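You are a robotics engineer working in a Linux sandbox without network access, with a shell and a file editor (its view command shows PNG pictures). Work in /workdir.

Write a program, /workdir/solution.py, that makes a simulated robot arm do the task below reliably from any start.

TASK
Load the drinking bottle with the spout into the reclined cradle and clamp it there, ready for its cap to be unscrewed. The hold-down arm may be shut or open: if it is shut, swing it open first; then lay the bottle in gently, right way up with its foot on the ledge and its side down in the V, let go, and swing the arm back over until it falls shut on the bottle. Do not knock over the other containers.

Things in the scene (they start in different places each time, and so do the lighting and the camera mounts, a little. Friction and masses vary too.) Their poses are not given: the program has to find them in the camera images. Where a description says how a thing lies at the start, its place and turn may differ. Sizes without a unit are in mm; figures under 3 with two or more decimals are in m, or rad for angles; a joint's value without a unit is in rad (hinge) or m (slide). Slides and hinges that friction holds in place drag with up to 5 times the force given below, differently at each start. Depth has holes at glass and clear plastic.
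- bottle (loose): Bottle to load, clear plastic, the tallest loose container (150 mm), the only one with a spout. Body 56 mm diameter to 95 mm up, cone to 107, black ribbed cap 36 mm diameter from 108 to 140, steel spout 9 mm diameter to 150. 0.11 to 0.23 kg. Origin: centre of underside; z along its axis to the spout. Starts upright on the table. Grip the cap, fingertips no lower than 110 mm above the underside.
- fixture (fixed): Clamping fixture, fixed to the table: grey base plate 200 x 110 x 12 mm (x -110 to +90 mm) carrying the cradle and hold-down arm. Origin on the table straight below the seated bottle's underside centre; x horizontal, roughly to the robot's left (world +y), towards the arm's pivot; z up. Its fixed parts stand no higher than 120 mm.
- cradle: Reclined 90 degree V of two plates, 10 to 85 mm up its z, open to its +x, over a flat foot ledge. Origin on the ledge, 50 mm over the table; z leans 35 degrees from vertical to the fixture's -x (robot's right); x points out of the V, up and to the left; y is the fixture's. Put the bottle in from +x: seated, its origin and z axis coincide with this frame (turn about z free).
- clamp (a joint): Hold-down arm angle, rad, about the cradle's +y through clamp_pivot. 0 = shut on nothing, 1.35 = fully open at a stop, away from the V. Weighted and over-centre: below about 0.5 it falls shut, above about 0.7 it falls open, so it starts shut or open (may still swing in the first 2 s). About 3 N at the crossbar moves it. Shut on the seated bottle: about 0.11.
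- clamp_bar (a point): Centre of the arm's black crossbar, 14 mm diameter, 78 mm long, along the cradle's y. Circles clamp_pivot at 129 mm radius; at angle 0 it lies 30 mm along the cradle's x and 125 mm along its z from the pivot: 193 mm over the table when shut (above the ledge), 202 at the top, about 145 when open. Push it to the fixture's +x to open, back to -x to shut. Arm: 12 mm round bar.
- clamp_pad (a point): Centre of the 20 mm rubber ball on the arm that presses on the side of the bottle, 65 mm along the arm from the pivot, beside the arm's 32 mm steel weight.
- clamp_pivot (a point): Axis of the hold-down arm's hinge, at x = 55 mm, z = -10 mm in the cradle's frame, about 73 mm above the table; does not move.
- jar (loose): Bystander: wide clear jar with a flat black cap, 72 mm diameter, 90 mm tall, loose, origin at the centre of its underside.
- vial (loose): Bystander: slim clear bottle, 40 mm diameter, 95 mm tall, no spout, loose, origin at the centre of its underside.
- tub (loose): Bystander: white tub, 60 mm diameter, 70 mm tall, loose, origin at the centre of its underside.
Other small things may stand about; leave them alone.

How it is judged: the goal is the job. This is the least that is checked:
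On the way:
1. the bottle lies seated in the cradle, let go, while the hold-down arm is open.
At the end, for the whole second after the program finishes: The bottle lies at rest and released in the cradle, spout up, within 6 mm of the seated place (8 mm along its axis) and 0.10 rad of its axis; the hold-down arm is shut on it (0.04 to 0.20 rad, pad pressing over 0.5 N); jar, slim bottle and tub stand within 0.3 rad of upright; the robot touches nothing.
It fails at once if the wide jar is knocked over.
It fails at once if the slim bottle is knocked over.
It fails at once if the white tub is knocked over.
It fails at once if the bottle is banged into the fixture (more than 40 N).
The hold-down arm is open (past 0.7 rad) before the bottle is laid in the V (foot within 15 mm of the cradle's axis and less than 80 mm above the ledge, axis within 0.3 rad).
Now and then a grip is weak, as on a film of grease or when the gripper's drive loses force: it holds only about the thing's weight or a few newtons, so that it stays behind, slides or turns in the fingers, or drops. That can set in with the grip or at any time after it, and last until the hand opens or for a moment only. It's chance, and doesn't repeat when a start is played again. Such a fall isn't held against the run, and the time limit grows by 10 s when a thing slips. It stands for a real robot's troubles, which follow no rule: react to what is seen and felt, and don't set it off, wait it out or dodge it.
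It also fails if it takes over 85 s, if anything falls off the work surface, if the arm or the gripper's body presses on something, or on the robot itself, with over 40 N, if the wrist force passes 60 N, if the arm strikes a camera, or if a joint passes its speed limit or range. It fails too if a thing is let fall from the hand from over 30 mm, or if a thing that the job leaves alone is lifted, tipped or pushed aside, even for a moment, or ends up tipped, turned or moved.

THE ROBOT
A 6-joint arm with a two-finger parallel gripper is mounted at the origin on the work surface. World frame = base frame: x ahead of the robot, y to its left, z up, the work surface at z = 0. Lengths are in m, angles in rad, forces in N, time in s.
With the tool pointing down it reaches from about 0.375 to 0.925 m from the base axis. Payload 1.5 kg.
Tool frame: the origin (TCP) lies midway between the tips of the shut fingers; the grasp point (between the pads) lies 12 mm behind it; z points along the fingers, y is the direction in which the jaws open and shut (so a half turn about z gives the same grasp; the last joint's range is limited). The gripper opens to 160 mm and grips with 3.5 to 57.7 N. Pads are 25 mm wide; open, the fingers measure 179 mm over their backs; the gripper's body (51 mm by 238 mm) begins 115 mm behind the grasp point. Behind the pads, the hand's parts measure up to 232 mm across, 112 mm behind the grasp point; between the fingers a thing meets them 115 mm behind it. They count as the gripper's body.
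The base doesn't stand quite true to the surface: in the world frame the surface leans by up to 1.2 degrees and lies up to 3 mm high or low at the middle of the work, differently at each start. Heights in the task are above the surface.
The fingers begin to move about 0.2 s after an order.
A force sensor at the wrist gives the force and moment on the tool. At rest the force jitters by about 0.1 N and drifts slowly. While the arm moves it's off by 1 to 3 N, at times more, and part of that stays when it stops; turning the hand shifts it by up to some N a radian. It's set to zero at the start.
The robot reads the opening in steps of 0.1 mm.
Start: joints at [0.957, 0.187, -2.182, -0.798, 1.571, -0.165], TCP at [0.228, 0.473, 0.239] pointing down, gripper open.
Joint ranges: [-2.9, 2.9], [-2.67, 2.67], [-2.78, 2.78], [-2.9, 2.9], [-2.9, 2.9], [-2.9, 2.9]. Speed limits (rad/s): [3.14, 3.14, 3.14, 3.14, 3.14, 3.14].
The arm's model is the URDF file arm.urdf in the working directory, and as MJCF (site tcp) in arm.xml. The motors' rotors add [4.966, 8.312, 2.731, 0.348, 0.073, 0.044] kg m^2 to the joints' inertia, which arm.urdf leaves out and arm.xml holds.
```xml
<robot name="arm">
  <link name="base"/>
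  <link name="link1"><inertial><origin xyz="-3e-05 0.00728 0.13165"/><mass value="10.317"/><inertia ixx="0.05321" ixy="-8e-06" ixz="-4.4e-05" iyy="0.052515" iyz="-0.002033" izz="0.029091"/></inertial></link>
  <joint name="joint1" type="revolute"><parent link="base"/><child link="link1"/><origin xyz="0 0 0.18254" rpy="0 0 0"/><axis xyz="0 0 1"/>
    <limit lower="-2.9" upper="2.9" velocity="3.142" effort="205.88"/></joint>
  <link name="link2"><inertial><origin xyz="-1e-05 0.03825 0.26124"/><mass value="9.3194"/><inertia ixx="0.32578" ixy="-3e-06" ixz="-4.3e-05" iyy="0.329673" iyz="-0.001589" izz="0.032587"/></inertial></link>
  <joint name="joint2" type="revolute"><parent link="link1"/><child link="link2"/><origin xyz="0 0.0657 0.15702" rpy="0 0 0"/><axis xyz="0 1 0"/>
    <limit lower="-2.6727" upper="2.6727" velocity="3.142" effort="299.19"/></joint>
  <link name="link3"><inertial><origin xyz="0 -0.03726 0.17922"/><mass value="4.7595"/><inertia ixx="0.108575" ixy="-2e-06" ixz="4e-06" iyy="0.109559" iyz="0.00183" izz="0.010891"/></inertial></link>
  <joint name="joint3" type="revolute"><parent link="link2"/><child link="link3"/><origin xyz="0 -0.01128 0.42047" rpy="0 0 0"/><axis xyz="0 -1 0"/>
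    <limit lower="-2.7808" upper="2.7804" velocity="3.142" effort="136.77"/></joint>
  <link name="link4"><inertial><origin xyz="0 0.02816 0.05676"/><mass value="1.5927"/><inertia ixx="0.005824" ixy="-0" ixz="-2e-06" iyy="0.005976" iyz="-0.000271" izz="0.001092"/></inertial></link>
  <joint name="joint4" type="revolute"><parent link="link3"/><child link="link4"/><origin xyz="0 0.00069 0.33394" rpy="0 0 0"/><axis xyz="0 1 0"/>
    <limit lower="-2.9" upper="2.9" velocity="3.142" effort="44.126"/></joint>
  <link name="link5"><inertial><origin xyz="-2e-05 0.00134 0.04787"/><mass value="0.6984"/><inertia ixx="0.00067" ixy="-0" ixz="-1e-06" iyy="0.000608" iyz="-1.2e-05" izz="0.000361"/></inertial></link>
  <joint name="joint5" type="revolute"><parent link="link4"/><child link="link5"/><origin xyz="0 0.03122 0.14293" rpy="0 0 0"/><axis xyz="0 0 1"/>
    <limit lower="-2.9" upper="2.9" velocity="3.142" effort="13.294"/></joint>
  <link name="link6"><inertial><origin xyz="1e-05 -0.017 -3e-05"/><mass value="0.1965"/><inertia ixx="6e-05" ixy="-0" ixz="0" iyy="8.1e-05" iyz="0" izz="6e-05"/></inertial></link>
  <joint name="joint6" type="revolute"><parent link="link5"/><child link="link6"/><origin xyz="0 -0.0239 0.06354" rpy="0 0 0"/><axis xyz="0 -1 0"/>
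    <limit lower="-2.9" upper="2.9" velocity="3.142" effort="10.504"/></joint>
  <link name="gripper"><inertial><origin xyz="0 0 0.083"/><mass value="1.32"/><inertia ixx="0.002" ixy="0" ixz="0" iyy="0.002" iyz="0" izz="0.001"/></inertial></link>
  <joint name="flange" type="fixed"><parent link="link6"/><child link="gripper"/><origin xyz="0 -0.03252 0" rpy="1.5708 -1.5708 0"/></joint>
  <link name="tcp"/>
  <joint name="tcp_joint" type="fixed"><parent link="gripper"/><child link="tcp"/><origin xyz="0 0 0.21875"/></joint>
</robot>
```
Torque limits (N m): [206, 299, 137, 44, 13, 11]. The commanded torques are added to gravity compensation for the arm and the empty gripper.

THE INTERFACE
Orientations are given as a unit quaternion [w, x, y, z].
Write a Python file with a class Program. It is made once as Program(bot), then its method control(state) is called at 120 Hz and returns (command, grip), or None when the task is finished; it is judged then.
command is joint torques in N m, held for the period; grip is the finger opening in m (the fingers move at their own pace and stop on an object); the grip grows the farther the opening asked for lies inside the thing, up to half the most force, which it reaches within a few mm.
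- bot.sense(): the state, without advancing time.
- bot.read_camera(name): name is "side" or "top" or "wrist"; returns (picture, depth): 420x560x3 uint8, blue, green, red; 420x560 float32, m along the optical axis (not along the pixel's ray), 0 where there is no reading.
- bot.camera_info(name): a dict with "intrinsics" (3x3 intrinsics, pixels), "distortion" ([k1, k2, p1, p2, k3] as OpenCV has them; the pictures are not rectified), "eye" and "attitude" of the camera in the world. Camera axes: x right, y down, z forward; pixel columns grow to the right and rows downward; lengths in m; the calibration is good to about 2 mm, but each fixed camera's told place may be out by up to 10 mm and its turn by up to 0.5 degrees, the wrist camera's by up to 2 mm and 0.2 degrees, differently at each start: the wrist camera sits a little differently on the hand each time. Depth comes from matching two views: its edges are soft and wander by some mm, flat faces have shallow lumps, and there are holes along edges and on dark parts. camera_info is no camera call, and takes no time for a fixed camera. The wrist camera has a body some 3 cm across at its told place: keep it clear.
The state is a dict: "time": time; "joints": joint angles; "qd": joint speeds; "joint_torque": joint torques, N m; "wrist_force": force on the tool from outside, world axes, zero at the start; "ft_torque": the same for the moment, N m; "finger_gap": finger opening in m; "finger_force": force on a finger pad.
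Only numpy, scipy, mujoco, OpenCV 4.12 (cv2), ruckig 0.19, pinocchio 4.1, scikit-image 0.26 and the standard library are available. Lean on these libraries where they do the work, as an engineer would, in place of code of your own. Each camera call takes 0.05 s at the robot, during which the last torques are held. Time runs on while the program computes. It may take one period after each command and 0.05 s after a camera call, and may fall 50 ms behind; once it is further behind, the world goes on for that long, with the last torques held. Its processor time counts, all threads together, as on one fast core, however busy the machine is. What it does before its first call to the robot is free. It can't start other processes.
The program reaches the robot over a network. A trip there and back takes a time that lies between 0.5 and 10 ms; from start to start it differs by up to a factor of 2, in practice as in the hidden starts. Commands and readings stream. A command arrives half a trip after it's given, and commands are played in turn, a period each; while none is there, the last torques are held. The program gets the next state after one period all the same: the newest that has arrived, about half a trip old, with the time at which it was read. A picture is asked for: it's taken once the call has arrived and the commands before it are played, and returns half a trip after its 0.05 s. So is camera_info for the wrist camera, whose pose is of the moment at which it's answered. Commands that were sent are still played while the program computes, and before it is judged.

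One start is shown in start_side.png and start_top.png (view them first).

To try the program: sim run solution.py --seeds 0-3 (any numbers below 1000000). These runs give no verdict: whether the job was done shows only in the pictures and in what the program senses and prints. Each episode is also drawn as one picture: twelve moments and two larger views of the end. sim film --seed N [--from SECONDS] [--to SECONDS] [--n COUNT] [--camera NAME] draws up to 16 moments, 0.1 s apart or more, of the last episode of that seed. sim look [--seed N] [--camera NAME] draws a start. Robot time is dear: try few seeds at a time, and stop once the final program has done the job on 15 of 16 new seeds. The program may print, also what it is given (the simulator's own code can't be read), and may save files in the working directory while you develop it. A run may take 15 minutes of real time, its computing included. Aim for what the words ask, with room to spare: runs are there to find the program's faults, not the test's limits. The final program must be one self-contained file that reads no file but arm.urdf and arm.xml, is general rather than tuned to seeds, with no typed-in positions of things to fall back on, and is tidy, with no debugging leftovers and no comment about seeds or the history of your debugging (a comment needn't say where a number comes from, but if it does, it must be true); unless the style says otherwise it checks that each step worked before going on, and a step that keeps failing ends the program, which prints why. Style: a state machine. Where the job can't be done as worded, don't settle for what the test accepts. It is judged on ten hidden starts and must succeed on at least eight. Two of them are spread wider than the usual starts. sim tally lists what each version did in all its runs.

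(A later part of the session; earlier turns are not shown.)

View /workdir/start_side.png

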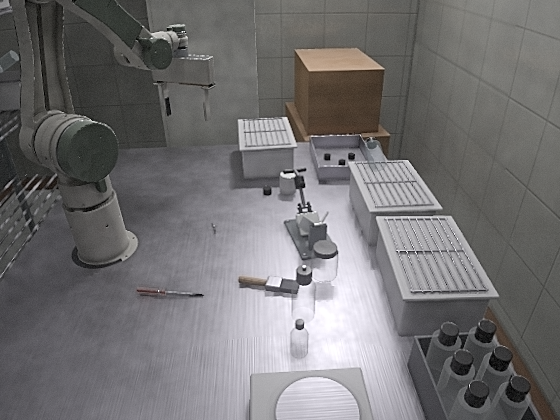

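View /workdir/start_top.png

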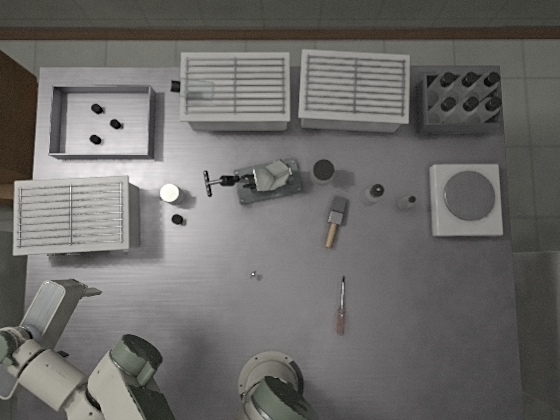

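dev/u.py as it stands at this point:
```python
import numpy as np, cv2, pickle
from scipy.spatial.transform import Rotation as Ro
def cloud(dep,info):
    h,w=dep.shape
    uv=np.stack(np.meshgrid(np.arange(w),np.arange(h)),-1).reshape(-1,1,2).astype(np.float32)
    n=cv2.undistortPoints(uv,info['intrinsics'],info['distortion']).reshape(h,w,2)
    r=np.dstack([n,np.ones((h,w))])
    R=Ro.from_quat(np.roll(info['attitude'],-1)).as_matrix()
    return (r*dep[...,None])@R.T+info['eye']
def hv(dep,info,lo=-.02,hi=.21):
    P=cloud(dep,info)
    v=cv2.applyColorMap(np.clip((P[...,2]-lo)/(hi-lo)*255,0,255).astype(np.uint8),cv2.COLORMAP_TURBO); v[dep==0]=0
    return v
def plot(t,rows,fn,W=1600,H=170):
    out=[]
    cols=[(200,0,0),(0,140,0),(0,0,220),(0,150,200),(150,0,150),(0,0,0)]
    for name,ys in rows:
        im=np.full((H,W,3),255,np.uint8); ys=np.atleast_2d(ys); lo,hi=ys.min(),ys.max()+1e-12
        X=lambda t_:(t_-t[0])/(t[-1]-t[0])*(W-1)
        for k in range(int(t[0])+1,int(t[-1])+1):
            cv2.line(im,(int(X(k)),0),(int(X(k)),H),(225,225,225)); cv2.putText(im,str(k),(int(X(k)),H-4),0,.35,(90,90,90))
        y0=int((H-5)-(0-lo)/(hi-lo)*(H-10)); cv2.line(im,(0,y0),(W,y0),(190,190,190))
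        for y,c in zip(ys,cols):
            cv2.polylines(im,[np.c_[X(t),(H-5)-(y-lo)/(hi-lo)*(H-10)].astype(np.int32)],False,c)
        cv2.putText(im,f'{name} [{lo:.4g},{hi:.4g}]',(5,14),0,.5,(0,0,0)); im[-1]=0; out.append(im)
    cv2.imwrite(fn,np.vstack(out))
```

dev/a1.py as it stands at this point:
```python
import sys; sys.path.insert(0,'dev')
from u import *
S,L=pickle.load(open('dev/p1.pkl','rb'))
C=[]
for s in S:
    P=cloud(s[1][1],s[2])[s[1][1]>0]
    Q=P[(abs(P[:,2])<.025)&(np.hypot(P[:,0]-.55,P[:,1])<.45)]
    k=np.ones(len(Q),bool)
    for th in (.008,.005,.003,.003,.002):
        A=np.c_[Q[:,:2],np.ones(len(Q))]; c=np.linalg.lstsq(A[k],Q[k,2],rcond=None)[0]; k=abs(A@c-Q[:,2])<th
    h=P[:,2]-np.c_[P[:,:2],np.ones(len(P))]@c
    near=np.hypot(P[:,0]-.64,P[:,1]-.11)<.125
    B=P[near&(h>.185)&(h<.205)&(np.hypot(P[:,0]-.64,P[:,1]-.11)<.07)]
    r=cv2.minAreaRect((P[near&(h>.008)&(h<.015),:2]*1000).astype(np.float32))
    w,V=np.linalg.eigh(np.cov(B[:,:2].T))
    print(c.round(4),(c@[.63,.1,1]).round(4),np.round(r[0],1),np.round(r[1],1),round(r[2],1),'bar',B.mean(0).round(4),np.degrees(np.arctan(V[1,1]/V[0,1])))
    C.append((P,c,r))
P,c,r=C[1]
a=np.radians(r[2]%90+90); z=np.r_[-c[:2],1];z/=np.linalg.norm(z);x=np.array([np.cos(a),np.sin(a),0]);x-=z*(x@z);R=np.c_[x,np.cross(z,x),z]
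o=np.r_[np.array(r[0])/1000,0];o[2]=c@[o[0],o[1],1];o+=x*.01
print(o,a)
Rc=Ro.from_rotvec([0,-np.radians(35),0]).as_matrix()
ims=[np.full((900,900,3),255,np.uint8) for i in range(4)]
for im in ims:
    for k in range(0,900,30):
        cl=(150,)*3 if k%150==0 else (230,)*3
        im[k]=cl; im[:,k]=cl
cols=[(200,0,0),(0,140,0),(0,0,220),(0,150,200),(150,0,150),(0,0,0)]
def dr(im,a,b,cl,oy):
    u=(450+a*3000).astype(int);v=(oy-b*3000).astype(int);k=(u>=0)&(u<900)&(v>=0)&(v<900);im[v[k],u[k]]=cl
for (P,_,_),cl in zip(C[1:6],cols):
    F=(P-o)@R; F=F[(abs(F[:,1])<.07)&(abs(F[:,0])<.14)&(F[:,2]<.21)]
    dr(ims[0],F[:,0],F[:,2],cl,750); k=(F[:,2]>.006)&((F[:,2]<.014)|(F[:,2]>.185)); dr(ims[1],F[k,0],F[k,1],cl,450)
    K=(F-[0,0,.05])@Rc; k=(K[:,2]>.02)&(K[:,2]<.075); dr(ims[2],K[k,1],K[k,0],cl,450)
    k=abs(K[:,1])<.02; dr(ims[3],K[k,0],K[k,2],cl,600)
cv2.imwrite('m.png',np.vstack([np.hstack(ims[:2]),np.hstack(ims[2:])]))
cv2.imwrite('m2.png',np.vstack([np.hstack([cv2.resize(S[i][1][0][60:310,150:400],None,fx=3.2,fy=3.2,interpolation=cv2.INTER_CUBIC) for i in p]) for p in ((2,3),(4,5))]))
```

```bash
cd /workdir; cat > solution.py <<'E'
"""Load the spouted bottle into the reclined cradle and shut the hold-down arm on it.

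The top camera finds things roughly and the wrist camera measures them. Program is a state
machine: each state is a generator that yields once per control period, checks its own
result and returns the next state.
"""
from collections import Counter, namedtuple
from pathlib import Path

import cv2
import numpy as np
import pinocchio as pin
from scipy import ndimage
from scipy.interpolate import CubicSpline
from scipy.optimize import least_squares

cv2.setNumThreads(1)

DT = 1 / 120
X, Y, Z = np.eye(3)

# Bottle: radii, and heights above its underside.
BODY_RADIUS, SHOULDER, NECK = 0.028, 0.095, 0.107
CAP_RADIUS, CAP_MIDDLE, CAP_TOP = 0.018, 0.124, 0.140
FINGERTIP_LEVEL = 0.114

# Fixture: the cradle in the fixture's frame, everything else in the cradle's.
RECLINE = np.radians(35)
CRADLE = pin.SE3(pin.exp3(-RECLINE * Y), 0.050 * Z)
PIVOT = np.array([0.055, 0.0, -0.010])
BAR_REACH, BAR_PHASE = np.hypot(0.030, 0.125), np.arctan2(0.030, 0.125)
BAR_RADIUS, BAR_HALF_LENGTH = 0.007, 0.039
CLAMP_OPEN, CLAMP_ON_BOTTLE = 1.35, 0.11

# Hand.
PAD_DEPTH, PAD_HALF_WIDTH = 0.012, 0.0125
GAP_LOOK, GAP_AROUND_CAP, GAP_AROUND_BAR, GAP_GRIP = 0.160, 0.060, 0.026, 0.020
HAND_DOWN = np.diag([1.0, -1.0, -1.0])

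# Motion.
TRAVEL_HEIGHT = 0.250       # of the empty hand's fingertips
CARRY_HEIGHT = 0.275        # of the carried bottle's cap
BUMP_FORCE, TOUCH_FORCE = 20.0, 2.5
MAX_TRIES = 4

Bottle = namedtuple("Bottle", "cap axis")   # centre of the cap, unit vector foot to spout


class StepFailed(Exception):
    """A step did not have the result that it should have."""


# ---------------------------------------------------------------------------- geometry

def unit(v):
    return v / np.linalg.norm(v)


def angle_between(a, b):
    return float(np.arccos(np.clip(a @ b, -1, 1)))


def align(a, b):
    """The smallest rotation that takes direction a to direction b."""
    return pin.Quaternion.FromTwoVectors(a, b).matrix()


def local(frame, points):
    return (points - frame.translation) @ frame.rotation


def shifted(pose, offset):
    return pin.SE3(pose.rotation, pose.translation + offset)


def carried(frame, bottle):
    return Bottle(frame.act(bottle.cap), frame.rotation @ bottle.axis)


def foot(bottle):
    return bottle.cap - CAP_MIDDLE * bottle.axis


def planar(x, y, yaw):
    return pin.SE3(pin.exp3(yaw * Z), np.array([x, y, 0.0]))


def bar_centre(clamp):
    """Centre of the crossbar in the cradle's frame."""
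    return PIVOT + BAR_REACH * (pin.exp3((clamp + BAR_PHASE) * Y) @ Z)


# -------------------------------------------------------------------------- perception

class View:
    """One depth picture as world points, and the holes that clear plastic leaves in it."""

    def __init__(self, depth, info, rays):
        self.camera = pin.SE3(pin.Quaternion(*map(float, info["attitude"])).normalized().matrix(),
                              np.asarray(info["eye"], float))
        self.depth, self.rays = depth, rays
        self.valid = depth > 0
        self.grid = cv2.transform(rays * depth[..., None], self.camera.homogeneous[:3])
        self.points = self.grid[self.valid]
        disc = cv2.getStructuringElement(cv2.MORPH_ELLIPSE, (7, 7))
        self.holes = cv2.morphologyEx((~self.valid).astype(np.uint8), cv2.MORPH_OPEN, disc)

    def near(self, centre, radius):
        offset = self.points - centre.astype(np.float32)
        return self.points[np.einsum("ij,ij->i", offset, offset) < radius ** 2].astype(float)

    def onto_level(self, rays, table, height):
        """Where camera rays meet the plane at a height over the table."""
        directions, eye = rays @ self.camera.rotation.T, self.camera.translation
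        reach = (height - local(table, eye)[2]) / (directions @ table.rotation[:, 2])
        return eye + directions * reach[:, None]


def pixel_rays(info, shape):
    """Each pixel's undistorted ray, scaled to unit depth."""
    pixels = np.dstack(np.indices(shape, np.float32)[::-1]).reshape(-1, 1, 2)
    flat = cv2.undistortPoints(pixels, np.asarray(info["intrinsics"]),
                               np.asarray(info["distortion"]))
    return np.dstack([flat.reshape(*shape, 2), np.ones(shape, np.float32)])


def fit_table(view):
    """The frame of the work surface, as this view has it."""
    p = view.points[::13].astype(float)
    p = p[(np.abs(p[:, 2]) < 0.04) & (np.hypot(p[:, 0], p[:, 1]) < 0.9)]
    if len(p) < 500:
        raise StepFailed("the table is not in view")
    design = np.c_[p[:, :2], np.ones(len(p))]
    plane = np.array([0, 0, np.median(p[:, 2])])
    for gate in (0.015, 0.008, 0.005, 0.004, 0.003):
        on = np.abs(design @ plane - p[:, 2]) < gate
        plane = np.linalg.lstsq(design[on], p[on, 2], rcond=None)[0]
    return pin.SE3(align(Z, np.r_[-plane[:2], 1]), plane[2] * Z)


def fixture_relief(x, y):
    """Rough height of the fixture's fixed parts from above, and where it can be relied on."""
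    sin, cos = np.sin(RECLINE), np.cos(RECLINE)
    y = np.abs(y)
    height = np.where((x > -0.110) & (x < 0.090) & (y < 0.055), 0.012, 0.0)
    ledge = 0.050 + x * sin / cos
    vee = np.minimum(0.050 + (y - BODY_RADIUS * np.sqrt(2) - x * cos) / sin, 0.105)
    cradle = (x > -0.085) & (x < 0.060) & (y < np.where(x < 0.025, 0.032, 0.018))
    height = np.where(cradle, np.maximum(ledge, vee), height)
    under_arm = ((x > -0.025) & (y < 0.020)) | ((np.abs(x - 0.004) < 0.014) & (y < 0.045))
    return height, (x > -0.125) & (x < 0.105) & (y < 0.072) & ~under_arm


def match_fixture(view, table, centre, span):
    """Rough (x, y, yaw) of the fixture on the table, by matching its relief near centre."""
    cell = 0.004
    size, corner = int(2 * span / cell), centre[:2] - span
    p = local(table, view.points)
    index = np.round((p[:, :2] - corner) / cell).astype(int)
    inside = np.all((index >= 0) & (index < size), axis=1)
    flat = index[inside] @ [size, 1]
    count = np.bincount(flat, minlength=size ** 2).reshape(size, size)
    total = np.bincount(flat, np.clip(p[inside, 2], -0.02, 0.12), size ** 2).reshape(size, size)
    nearest = ndimage.distance_transform_edt(count == 0, return_indices=True)[1]
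    relief = np.float32(total / np.maximum(count, 1))[tuple(nearest)]
    u, v = np.mgrid[-34:35, -34:35] * cell
    matches = []
    for yaw in np.pi / 2 + np.linspace(-0.9, 0.9, 19):
        cos, sin = np.cos(yaw), np.sin(yaw)
        model, mask = fixture_relief(cos * u + sin * v, cos * v - sin * u)
        cost = cv2.matchTemplate(relief, np.float32(model), cv2.TM_SQDIFF, mask=np.float32(mask))
        best = np.array(np.unravel_index(cost.argmin(), cost.shape))
        matches.append((cost.min() / mask.sum(), *(corner + (best + 34) * cell), yaw))
    misfit, *place = min(matches)
    if misfit > 0.025 ** 2:
        raise StepFailed("nothing in view has the fixture's shape")
    return np.array(place)


def measure_clamp(view, cradle):
    """The hold-down arm's angle, from the two ends of its crossbar."""
    p = local(cradle, view.near(cradle.act(PIVOT), 0.16)) - PIVOT
    angles = np.arctan2(p[:, 0], p[:, 2]) - BAR_PHASE
    on = ((np.abs(np.hypot(p[:, 0], p[:, 2]) - BAR_REACH) < 0.016) & (np.abs(p[:, 1]) > 0.010)
          & (np.abs(p[:, 1]) < 0.032) & (angles > -0.15) & (angles < CLAMP_OPEN + 0.2))
    if on.sum() < 30:
        raise StepFailed("the crossbar is not in view")
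    p, guess = p[on] + PIVOT, np.median(angles[on])
    return least_squares(lambda a: bar_distance(p, a[0]), [guess],
                         loss="cauchy", f_scale=0.002).x[0]


def bar_distance(p, clamp):
    offset = p - bar_centre(clamp)
    return np.hypot(offset[:, 0], offset[:, 2]) - BAR_RADIUS


def vee_distance(p):
    return (p[:, 0] - np.abs(p[:, 1])) / np.sqrt(2) + BODY_RADIUS


def fit_cradle(view, table, place):
    """The empty cradle's frame, refined on the faces of the V, the ledge and the crossbar."""
    def frame(params):
        return table * planar(*params[:3]) * CRADLE

    def residuals(params, vee, ledge, bar):
        cradle = frame(params)
        return np.r_[vee_distance(local(cradle, vee)), local(cradle, ledge)[:, 2],
                     bar_distance(local(cradle, bar), params[3])]

    params = np.r_[place, measure_clamp(view, frame(place))]
    points = view.near(frame(place).act(PIVOT), 0.16)
    for gate in (0.010, 0.005, 0.003):
        p = local(frame(params), points)
        side = np.abs(p[:, 1])
        vee = ((np.abs(vee_distance(p)) < gate) & (side > 0.008) & (side < 0.028)
               & (p[:, 2] > 0.018) & (p[:, 2] < 0.078))
        ledge = (np.abs(p[:, 2]) < gate) & (side < 0.024) & (np.abs(p[:, 0] - 0.008) < 0.016)
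        bar = (np.abs(bar_distance(p, params[3])) < gate) & (side < BAR_HALF_LENGTH - BAR_RADIUS)
        if min((vee & (p[:, 1] > 0)).sum(), (vee & (p[:, 1] < 0)).sum()) < 100:
            raise StepFailed("the cradle's V is not where it should be")
        params = least_squares(residuals, params, args=(points[vee], points[ledge], points[bar]),
                               loss="soft_l1", f_scale=0.001, x_scale=[1, 1, 15, 8], max_nfev=8).x
    return frame(params)


def standing_bottles(view, table):
    """Cap-sized things at the height of an upright bottle's cap, the most isolated first."""
    up = table.rotation[:, 2]
    height = np.where(view.valid, (view.grid - table.translation) @ up, 0)
    labels, _ = ndimage.label(height > 0.115)
    found = []
    for label, box in enumerate(ndimage.find_objects(labels), 1):
        blob = labels[box] == label
        if blob.sum() < 25 or abs(np.median(height[box][blob]) - CAP_TOP) > 0.015:
            continue
        p = local(table, view.grid[box][blob])[:, :2]
        centre = p.mean(axis=0)
        if not 0.010 < np.percentile(np.linalg.norm(p - centre, axis=1), 90) < 0.026:
            continue
        cap = table.act(np.r_[centre, CAP_MIDDLE])
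        around = local(table, view.near(cap, 0.11))
        tall = (around[:, 2] > 0.108) & (np.linalg.norm(around[:, :2] - centre, axis=1) > 0.035)
        misfit = abs(np.percentile(height[box][blob], 60) - CAP_TOP)
        found.append((min(tall.sum() / blob.sum(), 1.0) + misfit / 0.010, Bottle(cap, up)))
    return [bottle for _, bottle in sorted(found, key=lambda entry: entry[0])]


def clear_patches(view, table, holes):
    """World points of each patch of holes that may be a fallen bottle, the largest first."""
    labels, count = ndimage.label(holes)
    patches = [view.onto_level(view.rays[labels == label], table, BODY_RADIUS)
               for label in range(1, count + 1)]
    patches = [p for p in patches if np.linalg.det(np.cov(p[:, :2].T)) > 0.010 ** 4]
    return sorted(patches, key=len, reverse=True)


def fallen_bottles(view, table, near):
    """First guesses at a bottle that lies about near a point, one for each way round."""
    guesses = []
    for patch in clear_patches(view, table, view.holes):
        centre = patch.mean(axis=0)
        if np.linalg.norm((centre - near)[:2]) > 0.12:
            continue
        directions = np.linalg.eigh(np.cov(patch.T))[1]
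        width = np.ptp(np.percentile(patch @ directions[:, 1], [1, 99]))
        eye = view.camera.translation
        centre = eye + (centre - eye) * np.clip(2 * BODY_RADIUS / width, 0.7, 1.0)
        for sign in (1, -1):
            for rise in (0.0, 0.8):
                axis = unit(sign * directions[:, 2] + rise * Z)
                guesses.append(Bottle(centre + (CAP_MIDDLE - NECK / 2) * axis, axis))
    return guesses


def cap_distance(points, bottle):
    """Signed distance from points to the cap's surface."""
    offset = points - bottle.cap
    along = offset @ bottle.axis
    radial = np.linalg.norm(offset - np.outer(along, bottle.axis), axis=1) - CAP_RADIUS
    axial = np.abs(along) - (CAP_TOP - CAP_MIDDLE)
    return (np.hypot(np.maximum(radial, 0), np.maximum(axial, 0))
            + np.minimum(np.maximum(radial, axial), 0))


BODY_RINGS = np.array([[radius * np.cos(a), radius * np.sin(a), level - CAP_MIDDLE]
                       for radius, level in ((BODY_RADIUS, 0), (BODY_RADIUS, SHOULDER),
                                             (CAP_RADIUS, NECK))
                       for a in np.linspace(0, 2 * np.pi, 32, endpoint=False)])


def outline_distance(view, rays, bottle):
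    """Signed distance, at the bottle, from camera rays to the outline of its clear body."""
    body = local(view.camera, BODY_RINGS @ align(Z, bottle.axis).T + bottle.cap)
    flat = body[:, :2] / body[:, 2:]
    hull = flat[cv2.convexHull(np.float32(flat), returnPoints=False)[:, 0]]
    edges = np.roll(hull, -1, axis=0) - hull
    normals = np.c_[edges[:, 1], -edges[:, 0]] / np.linalg.norm(edges, axis=1)[:, None]
    return (rays[:, :2] @ normals.T - (hull * normals).sum(axis=1)).max(axis=1) * body[:, 2].mean()


def fit_bottle(view, guess, hand, gap):
    """Refine a guess on the cap's points and on the outline of the hole the body leaves.

    Returns the bottle and a score from 0 to 1 for how well it explains the view.
    """
    def posed(params):
        axis = unit(guess.axis + across @ params[3:])
        return Bottle(guess.cap + params[:3], axis)

    def residuals(params, cap, outline):
        bottle = posed(params)
        return np.r_[cap_distance(cap, bottle), outline_distance(view, outline, bottle),
                     0.003 * params[3:]]

    across = align(Z, guess.axis)[:, :2]
    points = view.near(guess.cap, 0.06)
    p = local(hand, points)
    points = points[(np.abs(p[:, 1]) < gap / 2 - 0.004) | (p[:, 2] > 0.005)]
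    rim = (view.holes > 0) & (cv2.erode(view.holes, np.ones((3, 3), np.uint8)) == 0)
    beside = cv2.erode(np.where(view.valid, view.depth, np.float32(9)), np.ones((7, 7), np.uint8))
    rays, beside = view.rays[rim].astype(float), beside[rim]
    neighbours = (rays * beside[:, None]) @ view.camera.rotation.T + view.camera.translation
    params = np.zeros(5)
    for gate in (0.020, 0.010, 0.005):
        bottle = posed(params)
        # A rim pixel is on the body's outline only if what borders it lies behind the body.
        middle = local(view.camera, (bottle.cap + foot(bottle)) / 2)[2]
        free = (beside > middle - 0.01) & (cap_distance(neighbours, bottle) > gate)
        outline = rays[free & (np.abs(outline_distance(view, rays, bottle)) < 1.5 * gate)]
        cap = points[np.abs(cap_distance(points, bottle)) < gate]
        if len(cap) < 80 or len(outline) < 20:
            return bottle, 0.0
        sample = (cap[::1 + len(cap) // 250], outline[::1 + len(outline) // 150])
        params = least_squares(residuals, params, args=sample, loss="cauchy", f_scale=gate / 4,
                               x_scale=[1, 1, 1, 12, 12], max_nfev=10).x
    bottle = posed(params)
    pixel = local(view.camera, bottle.cap)[2] * (view.rays[210, 281, 0] - view.rays[210, 280, 0])
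    cap_area = (np.abs(cap_distance(points, bottle)) < 0.0025).sum() * pixel ** 2
    miss = outline_distance(view, rays[free], bottle)
    agreement = (np.abs(miss) < 0.003).sum() / max((miss < 0.010).sum(), 1)
    return bottle, min(cap_area / (np.pi * CAP_RADIUS ** 2), 1.0) * agreement


def hand_clearance(pose, gap, points):
    """Least distance from points to boxes around the fingers, the hand and its camera."""
    p = local(pose, points)
    p[:, 1] = np.abs(p[:, 1])
    boxes = (([0, gap / 2 + 0.005, -0.060], [0.014, 0.006, 0.060]),
             ([0, 0, -0.175], [0.027, 0.120, 0.052]),
             ([0.025, 0, -0.270], [0.070, 0.050, 0.090]))
    return min(np.linalg.norm(np.maximum(np.abs(p - centre) - half, 0), axis=1).min(initial=1.0)
               for centre, half in boxes)


# --------------------------------------------------------------------------------- arm

class Arm:
    """Kinematics, path planning and a computed-torque servo on a joint reference."""

    ROTORS = np.array([4.966, 8.312, 2.731, 0.348, 0.073, 0.044])
    FRICTION = np.array([2.6, 3.0, 1.5, 0.52, 0.14, 0.11])
    VISCOSITY = np.array([1.5, 0.5, 0.5, 0.2, 0.1, 0.1])
    KP, KD, KI = 450.0, 36.0, 2000.0
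    JOINT_SPEED, JOINT_MARGIN = 1.8, 0.08

    def __init__(self):
        self.model = pin.buildModelFromXML(Path("arm.urdf").read_text())
        self.model.armature = self.ROTORS
        self.data = self.model.createData()
        self.tcp = self.model.getFrameId("tcp")
        self.target = None
        self.speed, self.accel = np.zeros(6), np.zeros(6)
        self.integral, self.mean_torque = np.zeros(6), np.zeros(6)

    def pose(self, q):
        pin.forwardKinematics(self.model, self.data, q)
        return pin.updateFramePlacement(self.model, self.data, self.tcp).copy()

    def solve(self, pose, q):
        """Joint angles near q that reach a pose, or None."""
        for _ in range(40):
            error = pin.log6(self.pose(q).actInv(pose)).vector
            if error @ error < 1e-12:
                within = np.all(np.abs(q) < self.model.upperPositionLimit - self.JOINT_MARGIN)
                return q if within and np.sin(q[4]) > 0.25 and q[2] < -0.2 else None
            jacobian = pin.computeFrameJacobian(self.model, self.data, q, self.tcp)
            step = jacobian.T @ np.linalg.solve(jacobian @ jacobian.T + 1e-7 * np.eye(6), error)
            q = q + step * min(1.0, 0.4 / np.abs(step).max())
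        return None

    def reach(self, pose):
        """Elbow-up joint angles for a pose with the hand more or less down, or None."""
        bearing = np.arctan2(pose.translation[1], pose.translation[0])
        heading = align(pose.rotation[:, 2], -Z) @ pose.rotation[:, 0]
        twist = (bearing - np.arctan2(heading[1], heading[0]) + np.pi) % (2 * np.pi) - np.pi
        return self.solve(pose, np.array([bearing, 0.4, -1.9, -0.7, np.pi / 2, twist]))

    def route(self, goal, via=()):
        """Poses to a goal: straight, or along the Bezier curve that the via points shape."""
        end = self.reach(goal)
        if end is None:
            raise StepFailed("the place is out of the arm's reach")
        corners = np.array([self.pose(self.target).translation, *via, goal.translation])
        poses = []
        for u in np.linspace(0, 1, 25)[1:]:
            point = corners
            while len(point) > 1:
                point = (1 - u) * point[:-1] + u * point[1:]
            # Turning as the joints would keeps the wrist inside its range.
            poses.append(pin.SE3(self.pose((1 - u) * self.target + u * end).rotation, point[0]))
        return poses

    def plan(self, poses, speed, accel):
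        """A joint spline through poses, and its duration with minimum-jerk timing."""
        joints = [self.target]
        for pose in poses:
            joints.append(self.solve(pose, joints[-1]))
            if joints[-1] is None:
                raise StepFailed("the path leaves the arm's reach")
        places = [self.pose(self.target).translation] + [pose.translation for pose in poses]
        length = np.linalg.norm(np.diff(places, axis=0), axis=1).sum()
        turn = np.abs(np.diff(joints, axis=0)).max() * len(poses)
        duration = max(1.875 * length / speed, np.sqrt(5.77 * length / accel),
                       1.875 * turn / self.JOINT_SPEED, np.sqrt(turn), 0.2)
        return CubicSpline(np.linspace(0, 1, len(joints)), joints), duration

    def halt(self):
        self.speed, self.accel = np.zeros(6), np.zeros(6)

    def torque(self, state):
        q = np.asarray(state["joints"])
        error = self.target - 1.5 * DT * self.speed - q
        rate_error = self.speed - 1.5 * DT * self.accel - state["qd"]
        self.integral = np.clip(self.integral + DT * error, -0.006, 0.006)
        accel = self.accel + self.KP * error + self.KD * rate_error + self.KI * self.integral
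        torque = pin.rnea(self.model, self.data, q, self.speed, accel).copy()
        torque -= pin.computeGeneralizedGravity(self.model, self.data, q)
        torque += self.FRICTION * np.tanh(self.speed / 0.01) + self.VISCOSITY * self.speed
        torque = np.clip(torque, -0.6 * self.model.effortLimit, 0.6 * self.model.effortLimit)
        self.mean_torque += 0.15 * (torque - self.mean_torque)
        return torque


# ----------------------------------------------------------------------- state machine

class Program:
    def __init__(self, bot):
        self.bot, self.arm = bot, Arm()
        self.machine = self.run()
        self.state = None
        self.force = np.zeros(3)        # wrist force, smoothed
        self.grip = GAP_LOOK
        self.resting = False            # the next torques will be held over a camera call
        self.rays = {}
        self.home = None
        self.first_survey = None
        self.table = self.cradle = self.clamp = None
        self.spot = None                # where to look for the bottle
        self.bottle = None              # in the world, as last measured
        self.grasp_pose = None
        self.held = None                # the bottle in the hand's frame, while it is gripped

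    def control(self, state):
        self.state = state
        self.force = self.force + 0.2 * (state["wrist_force"] - self.force)
        if self.home is None:
            self.arm.target = np.array(state["joints"])
            self.home = self.hand()
        try:
            next(self.machine)
        except StopIteration:
            return None
        return (self.arm.mean_torque.copy() if self.resting else self.arm.torque(state)), self.grip

    def run(self):
        """Run the states in turn. One that fails leads to recover; too many tries end it."""
        visits, reason = Counter(), "it had no effect"
        step = self.survey
        while step is not None:
            name = step.__name__
            visits[name] += 1
            if visits[name] > MAX_TRIES:
                self.say(f"giving up after {MAX_TRIES} tries of {name}: {reason}")
                return
            try:
                step = yield from step()
            except StepFailed as failure:
                reason = f"{name} failed: {failure}"
                self.say(reason)
                step = self.recover
        self.say("done: the bottle is seated and clamped")

    def say(self, text):
        print(f"[{self.state['time']:5.1f} s] {text}")

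    # States.

    def survey(self):
        """Find the fixture and the bottle roughly, in the top camera."""
        view = yield from self.look("top")
        table = fit_table(view)
        place = match_fixture(view, table, 0.6 * X, 0.45)
        bottles = standing_bottles(view, table)
        if not bottles:
            raise StepFailed("no upright bottle is in view")
        self.table, self.cradle = table, table * planar(*place) * CRADLE
        self.spot, self.first_survey = bottles[0].cap, view
        return self.measure_fixture

    def measure_fixture(self):
        view = yield from self.look_at_fixture()
        table = fit_table(view)
        cradle = fit_cradle(view, table, match_fixture(view, table, self.cradle.translation, 0.2))
        self.table, self.cradle, self.clamp = table, cradle, measure_clamp(view, cradle)
        self.say(f"fixture found, hold-down arm at {self.clamp:.2f} rad")
        return self.measure_bottle if self.clamp_is_open() else self.open_clamp

    def open_clamp(self):
        yield from self.swing_clamp(CLAMP_OPEN)
        view = yield from self.look_at_fixture()
        self.clamp = measure_clamp(view, self.cradle)
        if not self.clamp_is_open():
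            raise StepFailed(f"the hold-down arm stays at {self.clamp:.2f} rad")
        return self.measure_bottle

    def measure_bottle(self):
        """Measure the bottle from close by, however it stands or lies, and choose a grasp."""
        yield from self.travel(self.viewpoint(self.spot, self.fixture_heading(), 0.22))
        view = yield from self.look("wrist")
        standing = [bottle for bottle in standing_bottles(view, self.table)
                    if np.linalg.norm((bottle.cap - self.spot)[:2]) < 0.07]
        self.bottle = yield from self.best_fit(view, standing)
        if self.bottle is not None and angle_between(self.bottle.axis, Z) < 0.1:
            self.bottle = Bottle(self.bottle.cap, self.table.rotation[:, 2].copy())
        else:
            guesses = standing + fallen_bottles(view, self.table, self.spot)
            self.bottle = yield from self.best_fit(view, guesses + [self.seated_bottle()])
        if self.bottle is None:
            raise StepFailed("the wrist camera does not see the bottle")
        self.grasp_pose = self.choose_grasp(view)
        return self.grasp

    def grasp(self):
        self.grip = GAP_AROUND_CAP
        before = shifted(self.grasp_pose, -0.05 * self.grasp_pose.rotation[:, 2])
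        above = shifted(before, (self.aim().translation - before.translation)[2] * Z)
        yield from self.move(above)
        yield from self.set_grip(GAP_AROUND_CAP)
        yield from self.move(self.grasp_pose, via=[before.translation] * 3, speed=0.2)
        yield from self.set_grip(GAP_GRIP)
        if not self.cap_in_fingers():
            raise StepFailed(f"the fingers shut to {1000 * self.state['finger_gap']:.0f} mm")
        self.held = carried(self.hand().inverse(), self.bottle)
        return self.carry

    def carry(self):
        """Lift the bottle clear of everything and recline it above the cradle."""
        rise = CARRY_HEIGHT - local(self.table, self.aim().act(self.held.cap))[2]
        yield from self.move(shifted(self.aim(), rise * Z), speed=0.3, accel=1.0)
        hover = self.loading_pose(self.held, self.aim(), out=0.080, up=0.080)
        yield from self.move(hover, speed=0.45, accel=1.0)
        return self.lay_in

    def lay_in(self):
        """See how the bottle sits in the hand, then feel for the V and for the ledge."""
        yield from self.measure_held()
        out, up = self.cradle.rotation[:, 0], self.cradle.rotation[:, 2]
        close = self.loading_pose(self.held, self.aim(), out=0.005, up=0.006)
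        entry = close.translation + 0.040 * out + 0.012 * up
        yield from self.move(close, via=[entry] * 2, speed=0.14, limit=8.0)
        for direction in (-out, -up):
            yield from self.touch(direction, 0.011)
        return self.let_go

    def let_go(self):
        self.held = None
        yield from self.set_grip(GAP_AROUND_CAP)
        yield from self.withdraw()
        view = yield from self.look_at_fixture()
        if not (yield from self.is_seated(view)):
            raise StepFailed("the bottle is not seated")
        self.clamp = measure_clamp(view, self.cradle)
        return self.shut_clamp

    def shut_clamp(self):
        yield from self.swing_clamp(CLAMP_ON_BOTTLE)
        view = yield from self.look_at_fixture()
        self.clamp = measure_clamp(view, self.cradle)
        self.say(f"hold-down arm at {self.clamp:.3f} rad")
        if abs(self.clamp - CLAMP_ON_BOTTLE) > 0.06:
            raise StepFailed("the hold-down arm is not down on the bottle")
        if not (yield from self.is_seated(view)):
            raise StepFailed("the bottle has left its seat")
        return None

    def recover(self):
        """Get the hand clear, see how things stand and take the job up from there."""
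        yield from self.wait(0.3)
        if self.first_survey is None:
            return self.survey
        if self.held is not None and self.cap_in_fingers():
            return self.carry
        self.held = None
        if self.grip == GAP_GRIP:
            yield from self.set_grip(GAP_AROUND_CAP)
        if self.grip != GAP_LOOK:
            yield from self.withdraw()
        if self.clamp is None:
            return self.measure_fixture
        view = yield from self.look_at_fixture()
        self.clamp = measure_clamp(view, self.cradle)
        if (yield from self.is_seated(view)):
            return self.shut_clamp
        return self.search

    def search(self):
        """Move out of the top camera's way and find where the bottle has come to rest."""
        yield from self.travel(self.home)
        previous = None
        for _ in range(20):
            view = yield from self.look("top")
            table = fit_table(view)
            known = cv2.dilate(self.first_survey.holes, np.ones((3, 3), np.uint8))
            labels, _ = ndimage.label(view.holes)
            changed = np.bincount(labels[view.holes > known], minlength=labels.max() + 1) > 60
            spots = [p.mean(axis=0) for p in clear_patches(view, table, changed[labels])]
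            spots += [bottle.cap for bottle in standing_bottles(view, table)]
            if not spots:
                raise StepFailed("the bottle is nowhere to be seen")
            if previous is not None and np.linalg.norm(spots[0] - previous) < 0.003:
                self.spot = spots[0]
                return self.measure_bottle if self.clamp_is_open() else self.open_clamp
            previous = spots[0]
            yield from self.wait(0.2)
        raise StepFailed("the bottle does not come to rest")

    # Measurements.

    def hand(self):
        return self.arm.pose(np.asarray(self.state["joints"]))

    def aim(self):
        return self.arm.pose(self.arm.target)

    def cap_in_fingers(self):
        return abs(self.state["finger_gap"] - 2 * CAP_RADIUS) < 0.006

    def clamp_is_open(self):
        return self.clamp > CLAMP_OPEN - 0.15

    def seated_bottle(self):
        return carried(self.cradle, Bottle(CAP_MIDDLE * Z, Z))

    def look(self, camera):
        yield from self.wait(0.15)
        self.resting = True
        yield
        _, depth = self.bot.read_camera(camera)
        info = self.bot.camera_info(camera)
        self.resting = False
        if camera not in self.rays:
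            self.rays[camera] = pixel_rays(info, depth.shape)
        return View(depth, info, self.rays[camera])

    def look_at_fixture(self):
        yield from self.travel(
            self.viewpoint(self.cradle.translation, self.fixture_heading(), TRAVEL_HEIGHT))
        return (yield from self.look("wrist"))

    def best_fit(self, view, guesses):
        """The refined guess that explains the view best, or None if none does."""
        best, best_score = None, 0.45
        for guess in guesses:
            bottle, score = fit_bottle(view, guess, self.hand(), self.state["finger_gap"])
            if score > best_score:
                best, best_score = bottle, score
            yield from self.wait(0.05)
        return best

    def measure_held(self):
        view = yield from self.look("wrist")
        hand = self.hand()
        expected = carried(hand, self.held)
        bottle = yield from self.best_fit(view, [expected])
        if bottle is None:
            turned = [Bottle(expected.cap, pin.exp3(turn * hand.rotation[:, 1]) @ expected.axis)
                      for turn in (-0.9, -0.6, -0.3, 0.3, 0.6, 0.9)]
            bottle = yield from self.best_fit(view, turned)
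        if bottle is None:
            raise StepFailed("the bottle cannot be made out in the hand")
        self.held = carried(hand.inverse(), bottle)

    def is_seated(self, view):
        seat = self.seated_bottle()
        bottle = yield from self.best_fit(view, [seat])
        if bottle is None:
            return False
        offset, lean = local(self.cradle, foot(bottle)), angle_between(bottle.axis, seat.axis)
        self.say(f"bottle {np.round(1000 * offset, 1)} mm and {lean:.3f} rad from its seat")
        return np.hypot(*offset[:2]) < 0.005 and abs(offset[2]) < 0.005 and lean < 0.07

    # Choice of poses.

    def fixture_heading(self):
        """The hand's turn about the vertical that has the jaws along the fixture's x."""
        across = -self.cradle.rotation[:, 1]
        return np.arctan2(across[1], across[0])

    @staticmethod
    def viewpoint(point, heading, height):
        """A hand pose from which the wrist camera looks down on a point."""
        rotation = pin.exp3(heading * Z) @ HAND_DOWN
        return pin.SE3(rotation, np.r_[point[:2], height] - 0.03 * rotation[:, 0])

    def choose_grasp(self, view):
        """A reachable grip on the cap with room for the hand, along the axis if possible."""
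        cap, axis = self.bottle
        lean = angle_between(axis, Z)
        options = []
        if lean < 0.75:
            along = align(-Z, -axis) @ pin.exp3(self.fixture_heading() * Z) @ HAND_DOWN
            options += [(along @ pin.exp3(turn * Z), 0.0) for turn in (0, 0.8, -0.8, 1.57, -1.57)]
        else:
            jaw = unit(np.cross(Z, axis))
            for flip in (1, -1):
                for tilt in (0.45, 0.2, 0.7, 0.0):
                    fingers = pin.exp3(tilt * jaw) @ -Z
                    rotation = np.c_[np.cross(flip * jaw, fingers), flip * jaw, fingers]
                    options.append((rotation, lean - tilt))
        points = view.near(cap, 0.3)[::3]
        along_axis = np.clip((points - cap) @ axis, -CAP_MIDDLE, 0.012)
        points = points[np.linalg.norm(points - cap - np.outer(along_axis, axis), axis=1) > 0.028]
        best, best_room = None, 0.002
        for rotation, slant in options:
            level = FINGERTIP_LEVEL + PAD_DEPTH * np.cos(slant) + PAD_HALF_WIDTH * np.sin(slant)
            pose = pin.SE3(rotation, cap + (level - CAP_MIDDLE) * axis + PAD_DEPTH * rotation[:, 2])
            if slant > 1.75 or self.arm.reach(pose) is None:
                continue
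            room = min(hand_clearance(pose, GAP_AROUND_CAP, points), 0.008)
            if room > best_room:
                best, best_room = pose, room
        if best is None:
            raise StepFailed("there is no way to get the fingers to the cap")
        return best

    def loading_pose(self, held, now, out, up):
        """The hand pose that holds the bottle parallel to its seat, out of the V and up it.

        The turn about the bottle's axis is free: take the least that keeps the hand high.
        """
        axis = self.cradle.rotation[:, 2]
        cap = self.cradle.act(np.array([out, 0.0, CAP_MIDDLE + up]))
        nearest = align(now.rotation @ held.axis, axis) @ now.rotation
        options = []
        for turn in np.linspace(-np.pi, np.pi, 36, endpoint=False):
            rotation = pin.exp3(turn * axis) @ nearest
            tilt = angle_between(rotation[:, 2], -Z)
            options.append((abs(turn) + 10 * max(tilt - RECLINE - 0.08, 0),
                            pin.SE3(rotation, cap - rotation @ held.cap)))
        for _, pose in sorted(options, key=lambda option: option[0]):
            if self.arm.reach(pose) is not None:
                return pose
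        raise StepFailed("the cradle cannot be reached with this grip")

    # Movements.

    @staticmethod
    def wait(seconds):
        for _ in range(round(seconds / DT)):
            yield

    def set_grip(self, gap):
        """Order an opening and wait until the fingers are there or have stopped."""
        self.grip = gap
        gaps = []
        while abs(self.state["finger_gap"] - gap) > 0.002 and len(gaps) < 3 / DT:
            gaps.append(self.state["finger_gap"])
            if len(gaps) > 0.45 / DT and np.ptp(gaps[-18:]) < 0.0003:
                break
            yield

    def follow(self, poses, speed, accel=1.8, limit=BUMP_FORCE, until=None):
        """Pass through poses. Brake on a bump, on losing the bottle, or when until() holds."""
        path, duration = self.arm.plan(poses, speed, accel)
        force_before = self.force
        t, pace, braking, failure = 0.0, 1.0, False, None
        while t < 1 and pace > 0:
            t = min(t + pace * DT / duration, 1.0)
            u = t ** 3 * (10 - 15 * t + 6 * t ** 2)
            rate = 30 * t ** 2 * (1 - t) ** 2 * pace / duration
            velocity = path(u, 1) * rate
            self.arm.accel = (velocity - self.arm.speed) / DT
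            self.arm.target, self.arm.speed = path(u), velocity
            yield
            if np.linalg.norm(self.force - force_before) > limit:
                failure = "the hand met something in its way"
            elif self.held is not None and not self.cap_in_fingers():
                failure = "the bottle slipped out of the fingers"
            if not braking and (failure or (until and until())):
                braking = max(np.abs(velocity).max() / 8.0, 2 * DT)
            if braking:
                pace -= DT / braking
        self.arm.halt()
        if failure:
            self.arm.target = np.array(self.state["joints"])
            raise StepFailed(failure)

    def move(self, goal, via=(), speed=0.6, **options):
        yield from self.follow(self.arm.route(goal, via), speed, **options)

    def travel(self, goal, gap=GAP_LOOK):
        """Take the empty hand over the top of everything to a goal, and set its opening."""
        start = self.aim()
        if start.translation[2] < TRAVEL_HEIGHT - 0.025:
            yield from self.move(shifted(start, (TRAVEL_HEIGHT - start.translation[2]) * Z))
        self.grip = gap
        over = np.r_[goal.translation[:2], max(goal.translation[2], TRAVEL_HEIGHT)]
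        yield from self.move(goal, via=[over] if over[2] > goal.translation[2] + 0.04 else [])
        yield from self.set_grip(gap)

    def withdraw(self):
        """Back the hand off along its fingers."""
        start = self.aim()
        yield from self.move(shifted(start, -0.05 * start.rotation[:, 2]), speed=0.2)

    def touch(self, direction, distance):
        """Creep along a direction until the bottle meets something, or for the distance."""
        yield from self.wait(0.15)
        free = self.force
        yield from self.move(shifted(self.aim(), distance * direction), speed=0.018, limit=12.0,
                             until=lambda: (free - self.force) @ direction > TOUCH_FORCE)

    def swing_clamp(self, goal):
        """Straddle one end of the crossbar loosely and lead it along its arc."""
        def straddling(clamp):
            tilt = 0.4 * (clamp + BAR_PHASE - RECLINE)
            rotation = (pin.exp3(tilt * self.cradle.rotation[:, 1])
                        @ pin.exp3(self.fixture_heading() * Z) @ HAND_DOWN)
            bar = self.cradle.act(bar_centre(clamp) + 0.028 * Y)
            return pin.SE3(rotation, bar + 0.017 * rotation[:, 2])

        start = straddling(self.clamp)
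        before = shifted(start, -0.045 * start.rotation[:, 2])
        above = shifted(before, (TRAVEL_HEIGHT - before.translation[2]) * Z)
        yield from self.travel(above, GAP_AROUND_BAR)
        yield from self.move(start, via=[before.translation] * 2, speed=0.2, limit=10.0)
        yield from self.follow([straddling(a) for a in np.linspace(self.clamp, goal, 25)[1:]], 0.15)
        yield from self.wait(0.2)
        yield from self.withdraw()
E
cat > dev/tail.py <<'E'


import pickle as _pk, time as _tm
_Base=Program
class _Bot:
    def __init__(s,b,o): s.b=b; s.o=o
    def read_camera(s,c):
        s.r=s.b.read_camera(c); return s.r
    def camera_info(s,c):
        i=s.b.camera_info(c); s.o.shots.append((c,s.r,i,s.o.state['joints'],s.o.state['finger_gap'],s.o.state['time'])); return i
_fb=fit_bottle
_cur=[]
def fit_bottle(view,guess,hand,gap):
    t=_tm.process_time(); b,sc=_fb(view,guess,hand,gap)
    _cur[0].fits.append((len(_cur[0].shots)-1,tuple(guess),tuple(b),sc,_tm.process_time()-t))
    return b,sc
class Program(_Base):
    def __init__(s,bot):
        s.shots=[]; s.log=[]; s.fits=[]; _cur[:]=[s]
        super().__init__(_Bot(bot,s))
    def touch(s,d,x):
        f=s.force
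        yield from super().touch(d,x)
        s.say(f'  touch foot {np.round(1000*local(s.cradle,foot(carried(s.hand(),s.held))),1)} dF {np.round((s.force-f)@s.cradle.rotation,1)}')
    def measure_held(s):
        h=s.held
        r=yield from super().measure_held()
        s.say(f'  held {np.round(1000*h.cap,1)} {h.axis.round(3)} -> {np.round(1000*s.held.cap,1)} {s.held.axis.round(3)} gap {s.state["finger_gap"]} f {s.state["finger_force"]:.1f}')
        return r
    def dump(s):
        tag='%04d'%(abs(s.shots[0][2]['eye'][0])*1e7%10000)
        _pk.dump((s.shots,np.array(s.log),s.fits,None if s.cradle is None else s.cradle.homogeneous),open(f'dev/r_{tag}.pkl','wb')); return tag
    def control(s,st):
        try: r=super().control(st)
        except Exception:
            print('tag',s.dump()); raise
        s.log.append(np.r_[st['time'],s.arm.target-1.5*DT*s.arm.speed-st['joints'],st['wrist_force'],st['finger_gap'],st['finger_force'],s.hand().translation,st['qd'],st['ft_torque']])
        if r is None: print('tag',s.dump(),'scores',[round(float(f[3]),2) for f in s.fits],'cradle',s.cradle.translation.round(3),round(s.fixture_heading(),2))
        return r
E
cat > dev/show.py <<'E'
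import sys; sys.path[:0]=['dev','.']
from u import *
import solution as S, pinocchio as pin
sh,L,fits,cr=pickle.load(open(f'dev/r_{sys.argv[1]}.pkl','rb'))
ims=[]
for i,s in enumerate(sh):
    a=s[1][0].copy(); b=hv(s[1][1],s[2]); R=Ro.from_quat(np.roll(s[2]['attitude'],-1)).as_matrix()
    fs=[f for f in fits if f[0]==i]
    if fs:
        f=max(fs,key=lambda f:f[3]); c,ax=f[2]
        ring=np.array([[.018*np.cos(t),.018*np.sin(t),.016] for t in np.linspace(0,6.28,30)])
        P=(np.r_[S.BODY_RINGS,ring]@S.align(S.Z,ax).T+c-s[2]['eye'])@R
        for u in cv2.projectPoints(P,np.zeros(3),np.zeros(3),s[2]['intrinsics'],s[2]['distortion'])[0][:,0]:
            for im,cl in((a,(0,0,255)),(b,(255,255,255))): cv2.circle(im,tuple(int(round(x)) for x in u),1,cl,-1)
        cv2.putText(a,'%.2f'%f[3],(5,50),0,.7,(0,255,255),2)
    cv2.putText(a,'%d t=%.1f'%(i,s[5]),(5,22),0,.7,(0,255,255),2)
    ims.append(np.hstack([a,b]))
if len(sys.argv)>2: ims=[ims[int(k)] for k in sys.argv[2].split(',')]
if len(ims)%2: ims.append(ims[0]*0)
cv2.imwrite('m.png',cv2.resize(np.vstack([np.hstack(ims[i:i+2]) for i in range(0,len(ims),2)]),None,fx=.8,fy=.8,interpolation=cv2.INTER_AREA))
plot(L[:,0],[('e',L[:,1:7].T),('F',L[:,7:10].T),('gap',L[:,10]),('ff',L[:,11]),('z',L[:,14]),('qd',L[:,15:21].T)],'m2.png',H=140)
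d=np.diff(L[:,0]); print('gaps',[(round(float(L[i,0]),1),round(float(d[i]),2)) for i in np.where(d>.03)[0]],'fit s',[round(f[4],3) for f in fits])
E
cat > dev/a2.py <<'E'
import sys,time; sys.path[:0]=['dev','.']
from u import *
from solution import *
S,L=pickle.load(open('dev/p1.pkl','rb')); arm=Arm()
for i,s in enumerate(S):
    r=pixel_rays(s[2],(420,560)); t0=time.process_time(); v=View(s[1][1],s[2],r); T=fit_table(v)
    if i<6:
      try:
        pl=match_fixture(v,T,.6*X if i==0 else c0,.45 if i==0 else .2); print(i,pl)
        if i==0: c0=pl
        else:
            c=fit_cradle(v,T,pl); print('  ',c.translation,np.degrees(np.arctan2(-c.rotation[1,1],-c.rotation[0,1])),measure_clamp(v,c))
      except StepFailed as e: print(e)
    for b in standing_bottles(v,T): print('  b',b.cap, fit_bottle(v,b,arm.pose(s[3]),.16))
    print('  t',time.process_time()-t0, arm.reach(arm.pose(s[3]))-s[3])
q=S[0][3]; print(pin.rnea(arm.model,arm.data,q,q*0,np.eye(6)[5]).copy()-pin.computeGeneralizedGravity(arm.model,arm.data,q))
E
python3 dev/a2.py
```

```text
0 [ 0.578      -0.314       1.97079633]
  b [ 0.47003631 -0.31331423  0.1149252 ] (Bottle(cap=array([ 0.47114501, -0.31820818,  0.11257942]), axis=array([0.00418793, 0.02147657, 0.99976058])), np.float64(0.6376381847093039))
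  b [ 0.87769533 -0.6298368   0.10559546] (Bottle(cap=array([ 0.87769533, -0.6298368 ,  0.10559546]), axis=array([ 0.01841869, -0.00574825,  0.99981384])), 0.0)
  b [ 0.88004533 -0.56814567  0.10590685] (Bottle(cap=array([ 0.88004533, -0.56814567,  0.10590685]), axis=array([ 0.01841869, -0.00574825,  0.99981384])), 0.0)
  b [ 0.80618648 -0.6284661   0.10692069] (Bottle(cap=array([ 0.80618648, -0.6284661 ,  0.10692069]), axis=array([ 0.01841869, -0.00574825,  0.99981384])), 0.0)
  b [ 0.87973107 -0.5035718   0.1062839 ] (Bottle(cap=array([ 0.88089374, -0.50464026,  0.12065411]), axis=array([ 0.07870449, -0.00516638,  0.9968846 ])), np.float64(0.406505204296787))
  b [ 0.80677514 -0.56753372  0.10726016] (Bottle(cap=array([ 0.80677514, -0.56753372,  0.10726016]), axis=array([ 0.01841869, -0.00574825,  0.99981384])), 0.0)
  b [ 0.80678731 -0.50264742  0.10763299] (Bottle(cap=array([ 0.80678731, -0.50264742,  0.10763299]), axis=array([ 0.01841869, -0.00574825,  0.99981384])), 0.0)
  t 0.513027136 [ 3.41920201e-07  2.06383129e-07 -5.18963972e-07 -7.26743730e-07
 -7.20934668e-09  3.41981964e-07]
nothing in view has the fixture's shape
  t 0.15741633199999994 [ 2.63849062e-09 -2.26081542e-09 -3.69874886e-09 -1.47557777e-09
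 -1.10963549e-09  2.63109448e-09]
nothing in view has the fixture's shape
  t 0.17705344700000003 [-3.42614576e-10 -3.21761590e-09 -2.34209074e-09  8.49519344e-10
 -5.49036372e-11 -3.41497497e-10]
nothing in view has the fixture's shape
  t 0.191149974 [ 3.83966630e-09 -7.87499344e-09 -9.59023083e-10  5.94096150e-09
 -2.08897211e-09  3.22927680e-09]
nothing in view has the fixture's shape
  t 0.17499266600000007 [ 2.79741952e-10 -2.74273134e-08  2.79044077e-09  2.92655162e-08
  8.09250844e-09 -1.16021032e-09]
5 [ 0.598      -0.37        1.57079633]
the crossbar is not in view
  b [ 0.81175281 -0.50024718  0.1181532 ] (Bottle(cap=array([ 0.81175281, -0.50024718,  0.1181532 ]), axis=array([1.83236884e-02, 1.09925404e-05, 9.99832107e-01])), 0.0)
  b [ 0.88283003 -0.49871147  0.11685057] (Bottle(cap=array([ 0.88283003, -0.49871147,  0.11685057]), axis=array([1.83236884e-02, 1.09925404e-05, 9.99832107e-01])), 0.0)
  t 0.23784258299999994 [-2.94286262e-11 -4.87775043e-10 -5.99761796e-10 -4.32211100e-10
 -1.64938285e-10 -3.12840143e-10]
  b [ 0.4794844  -0.32657025  0.12527196] (Bottle(cap=array([ 0.4766459 , -0.328907  ,  0.12520715]), axis=array([0.02134014, 0.01286196, 0.99968954])), np.float64(1.0))
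  t 0.12812098999999977 [ 9.02873546e-08  6.34196003e-08 -1.72797044e-07 -2.36751976e-07
 -1.78634805e-08  9.01972775e-08]
  b [ 0.48086416 -0.32611031  0.12523035] (Bottle(cap=array([ 0.47698265, -0.32856808,  0.12509737]), axis=array([0.02822055, 0.01600352, 0.99947361])), np.float64(1.0))
  t 0.032079775000000144 [ 5.51807110e-08 -2.28012691e-07 -1.29689778e-07  9.79286571e-08
 -1.44491863e-08  5.51355162e-08]
[-1.07769069e-03  2.35458678e-07  3.30295439e-07 -5.77528780e-09
  2.60870394e-07  4.50810002e-02]
```

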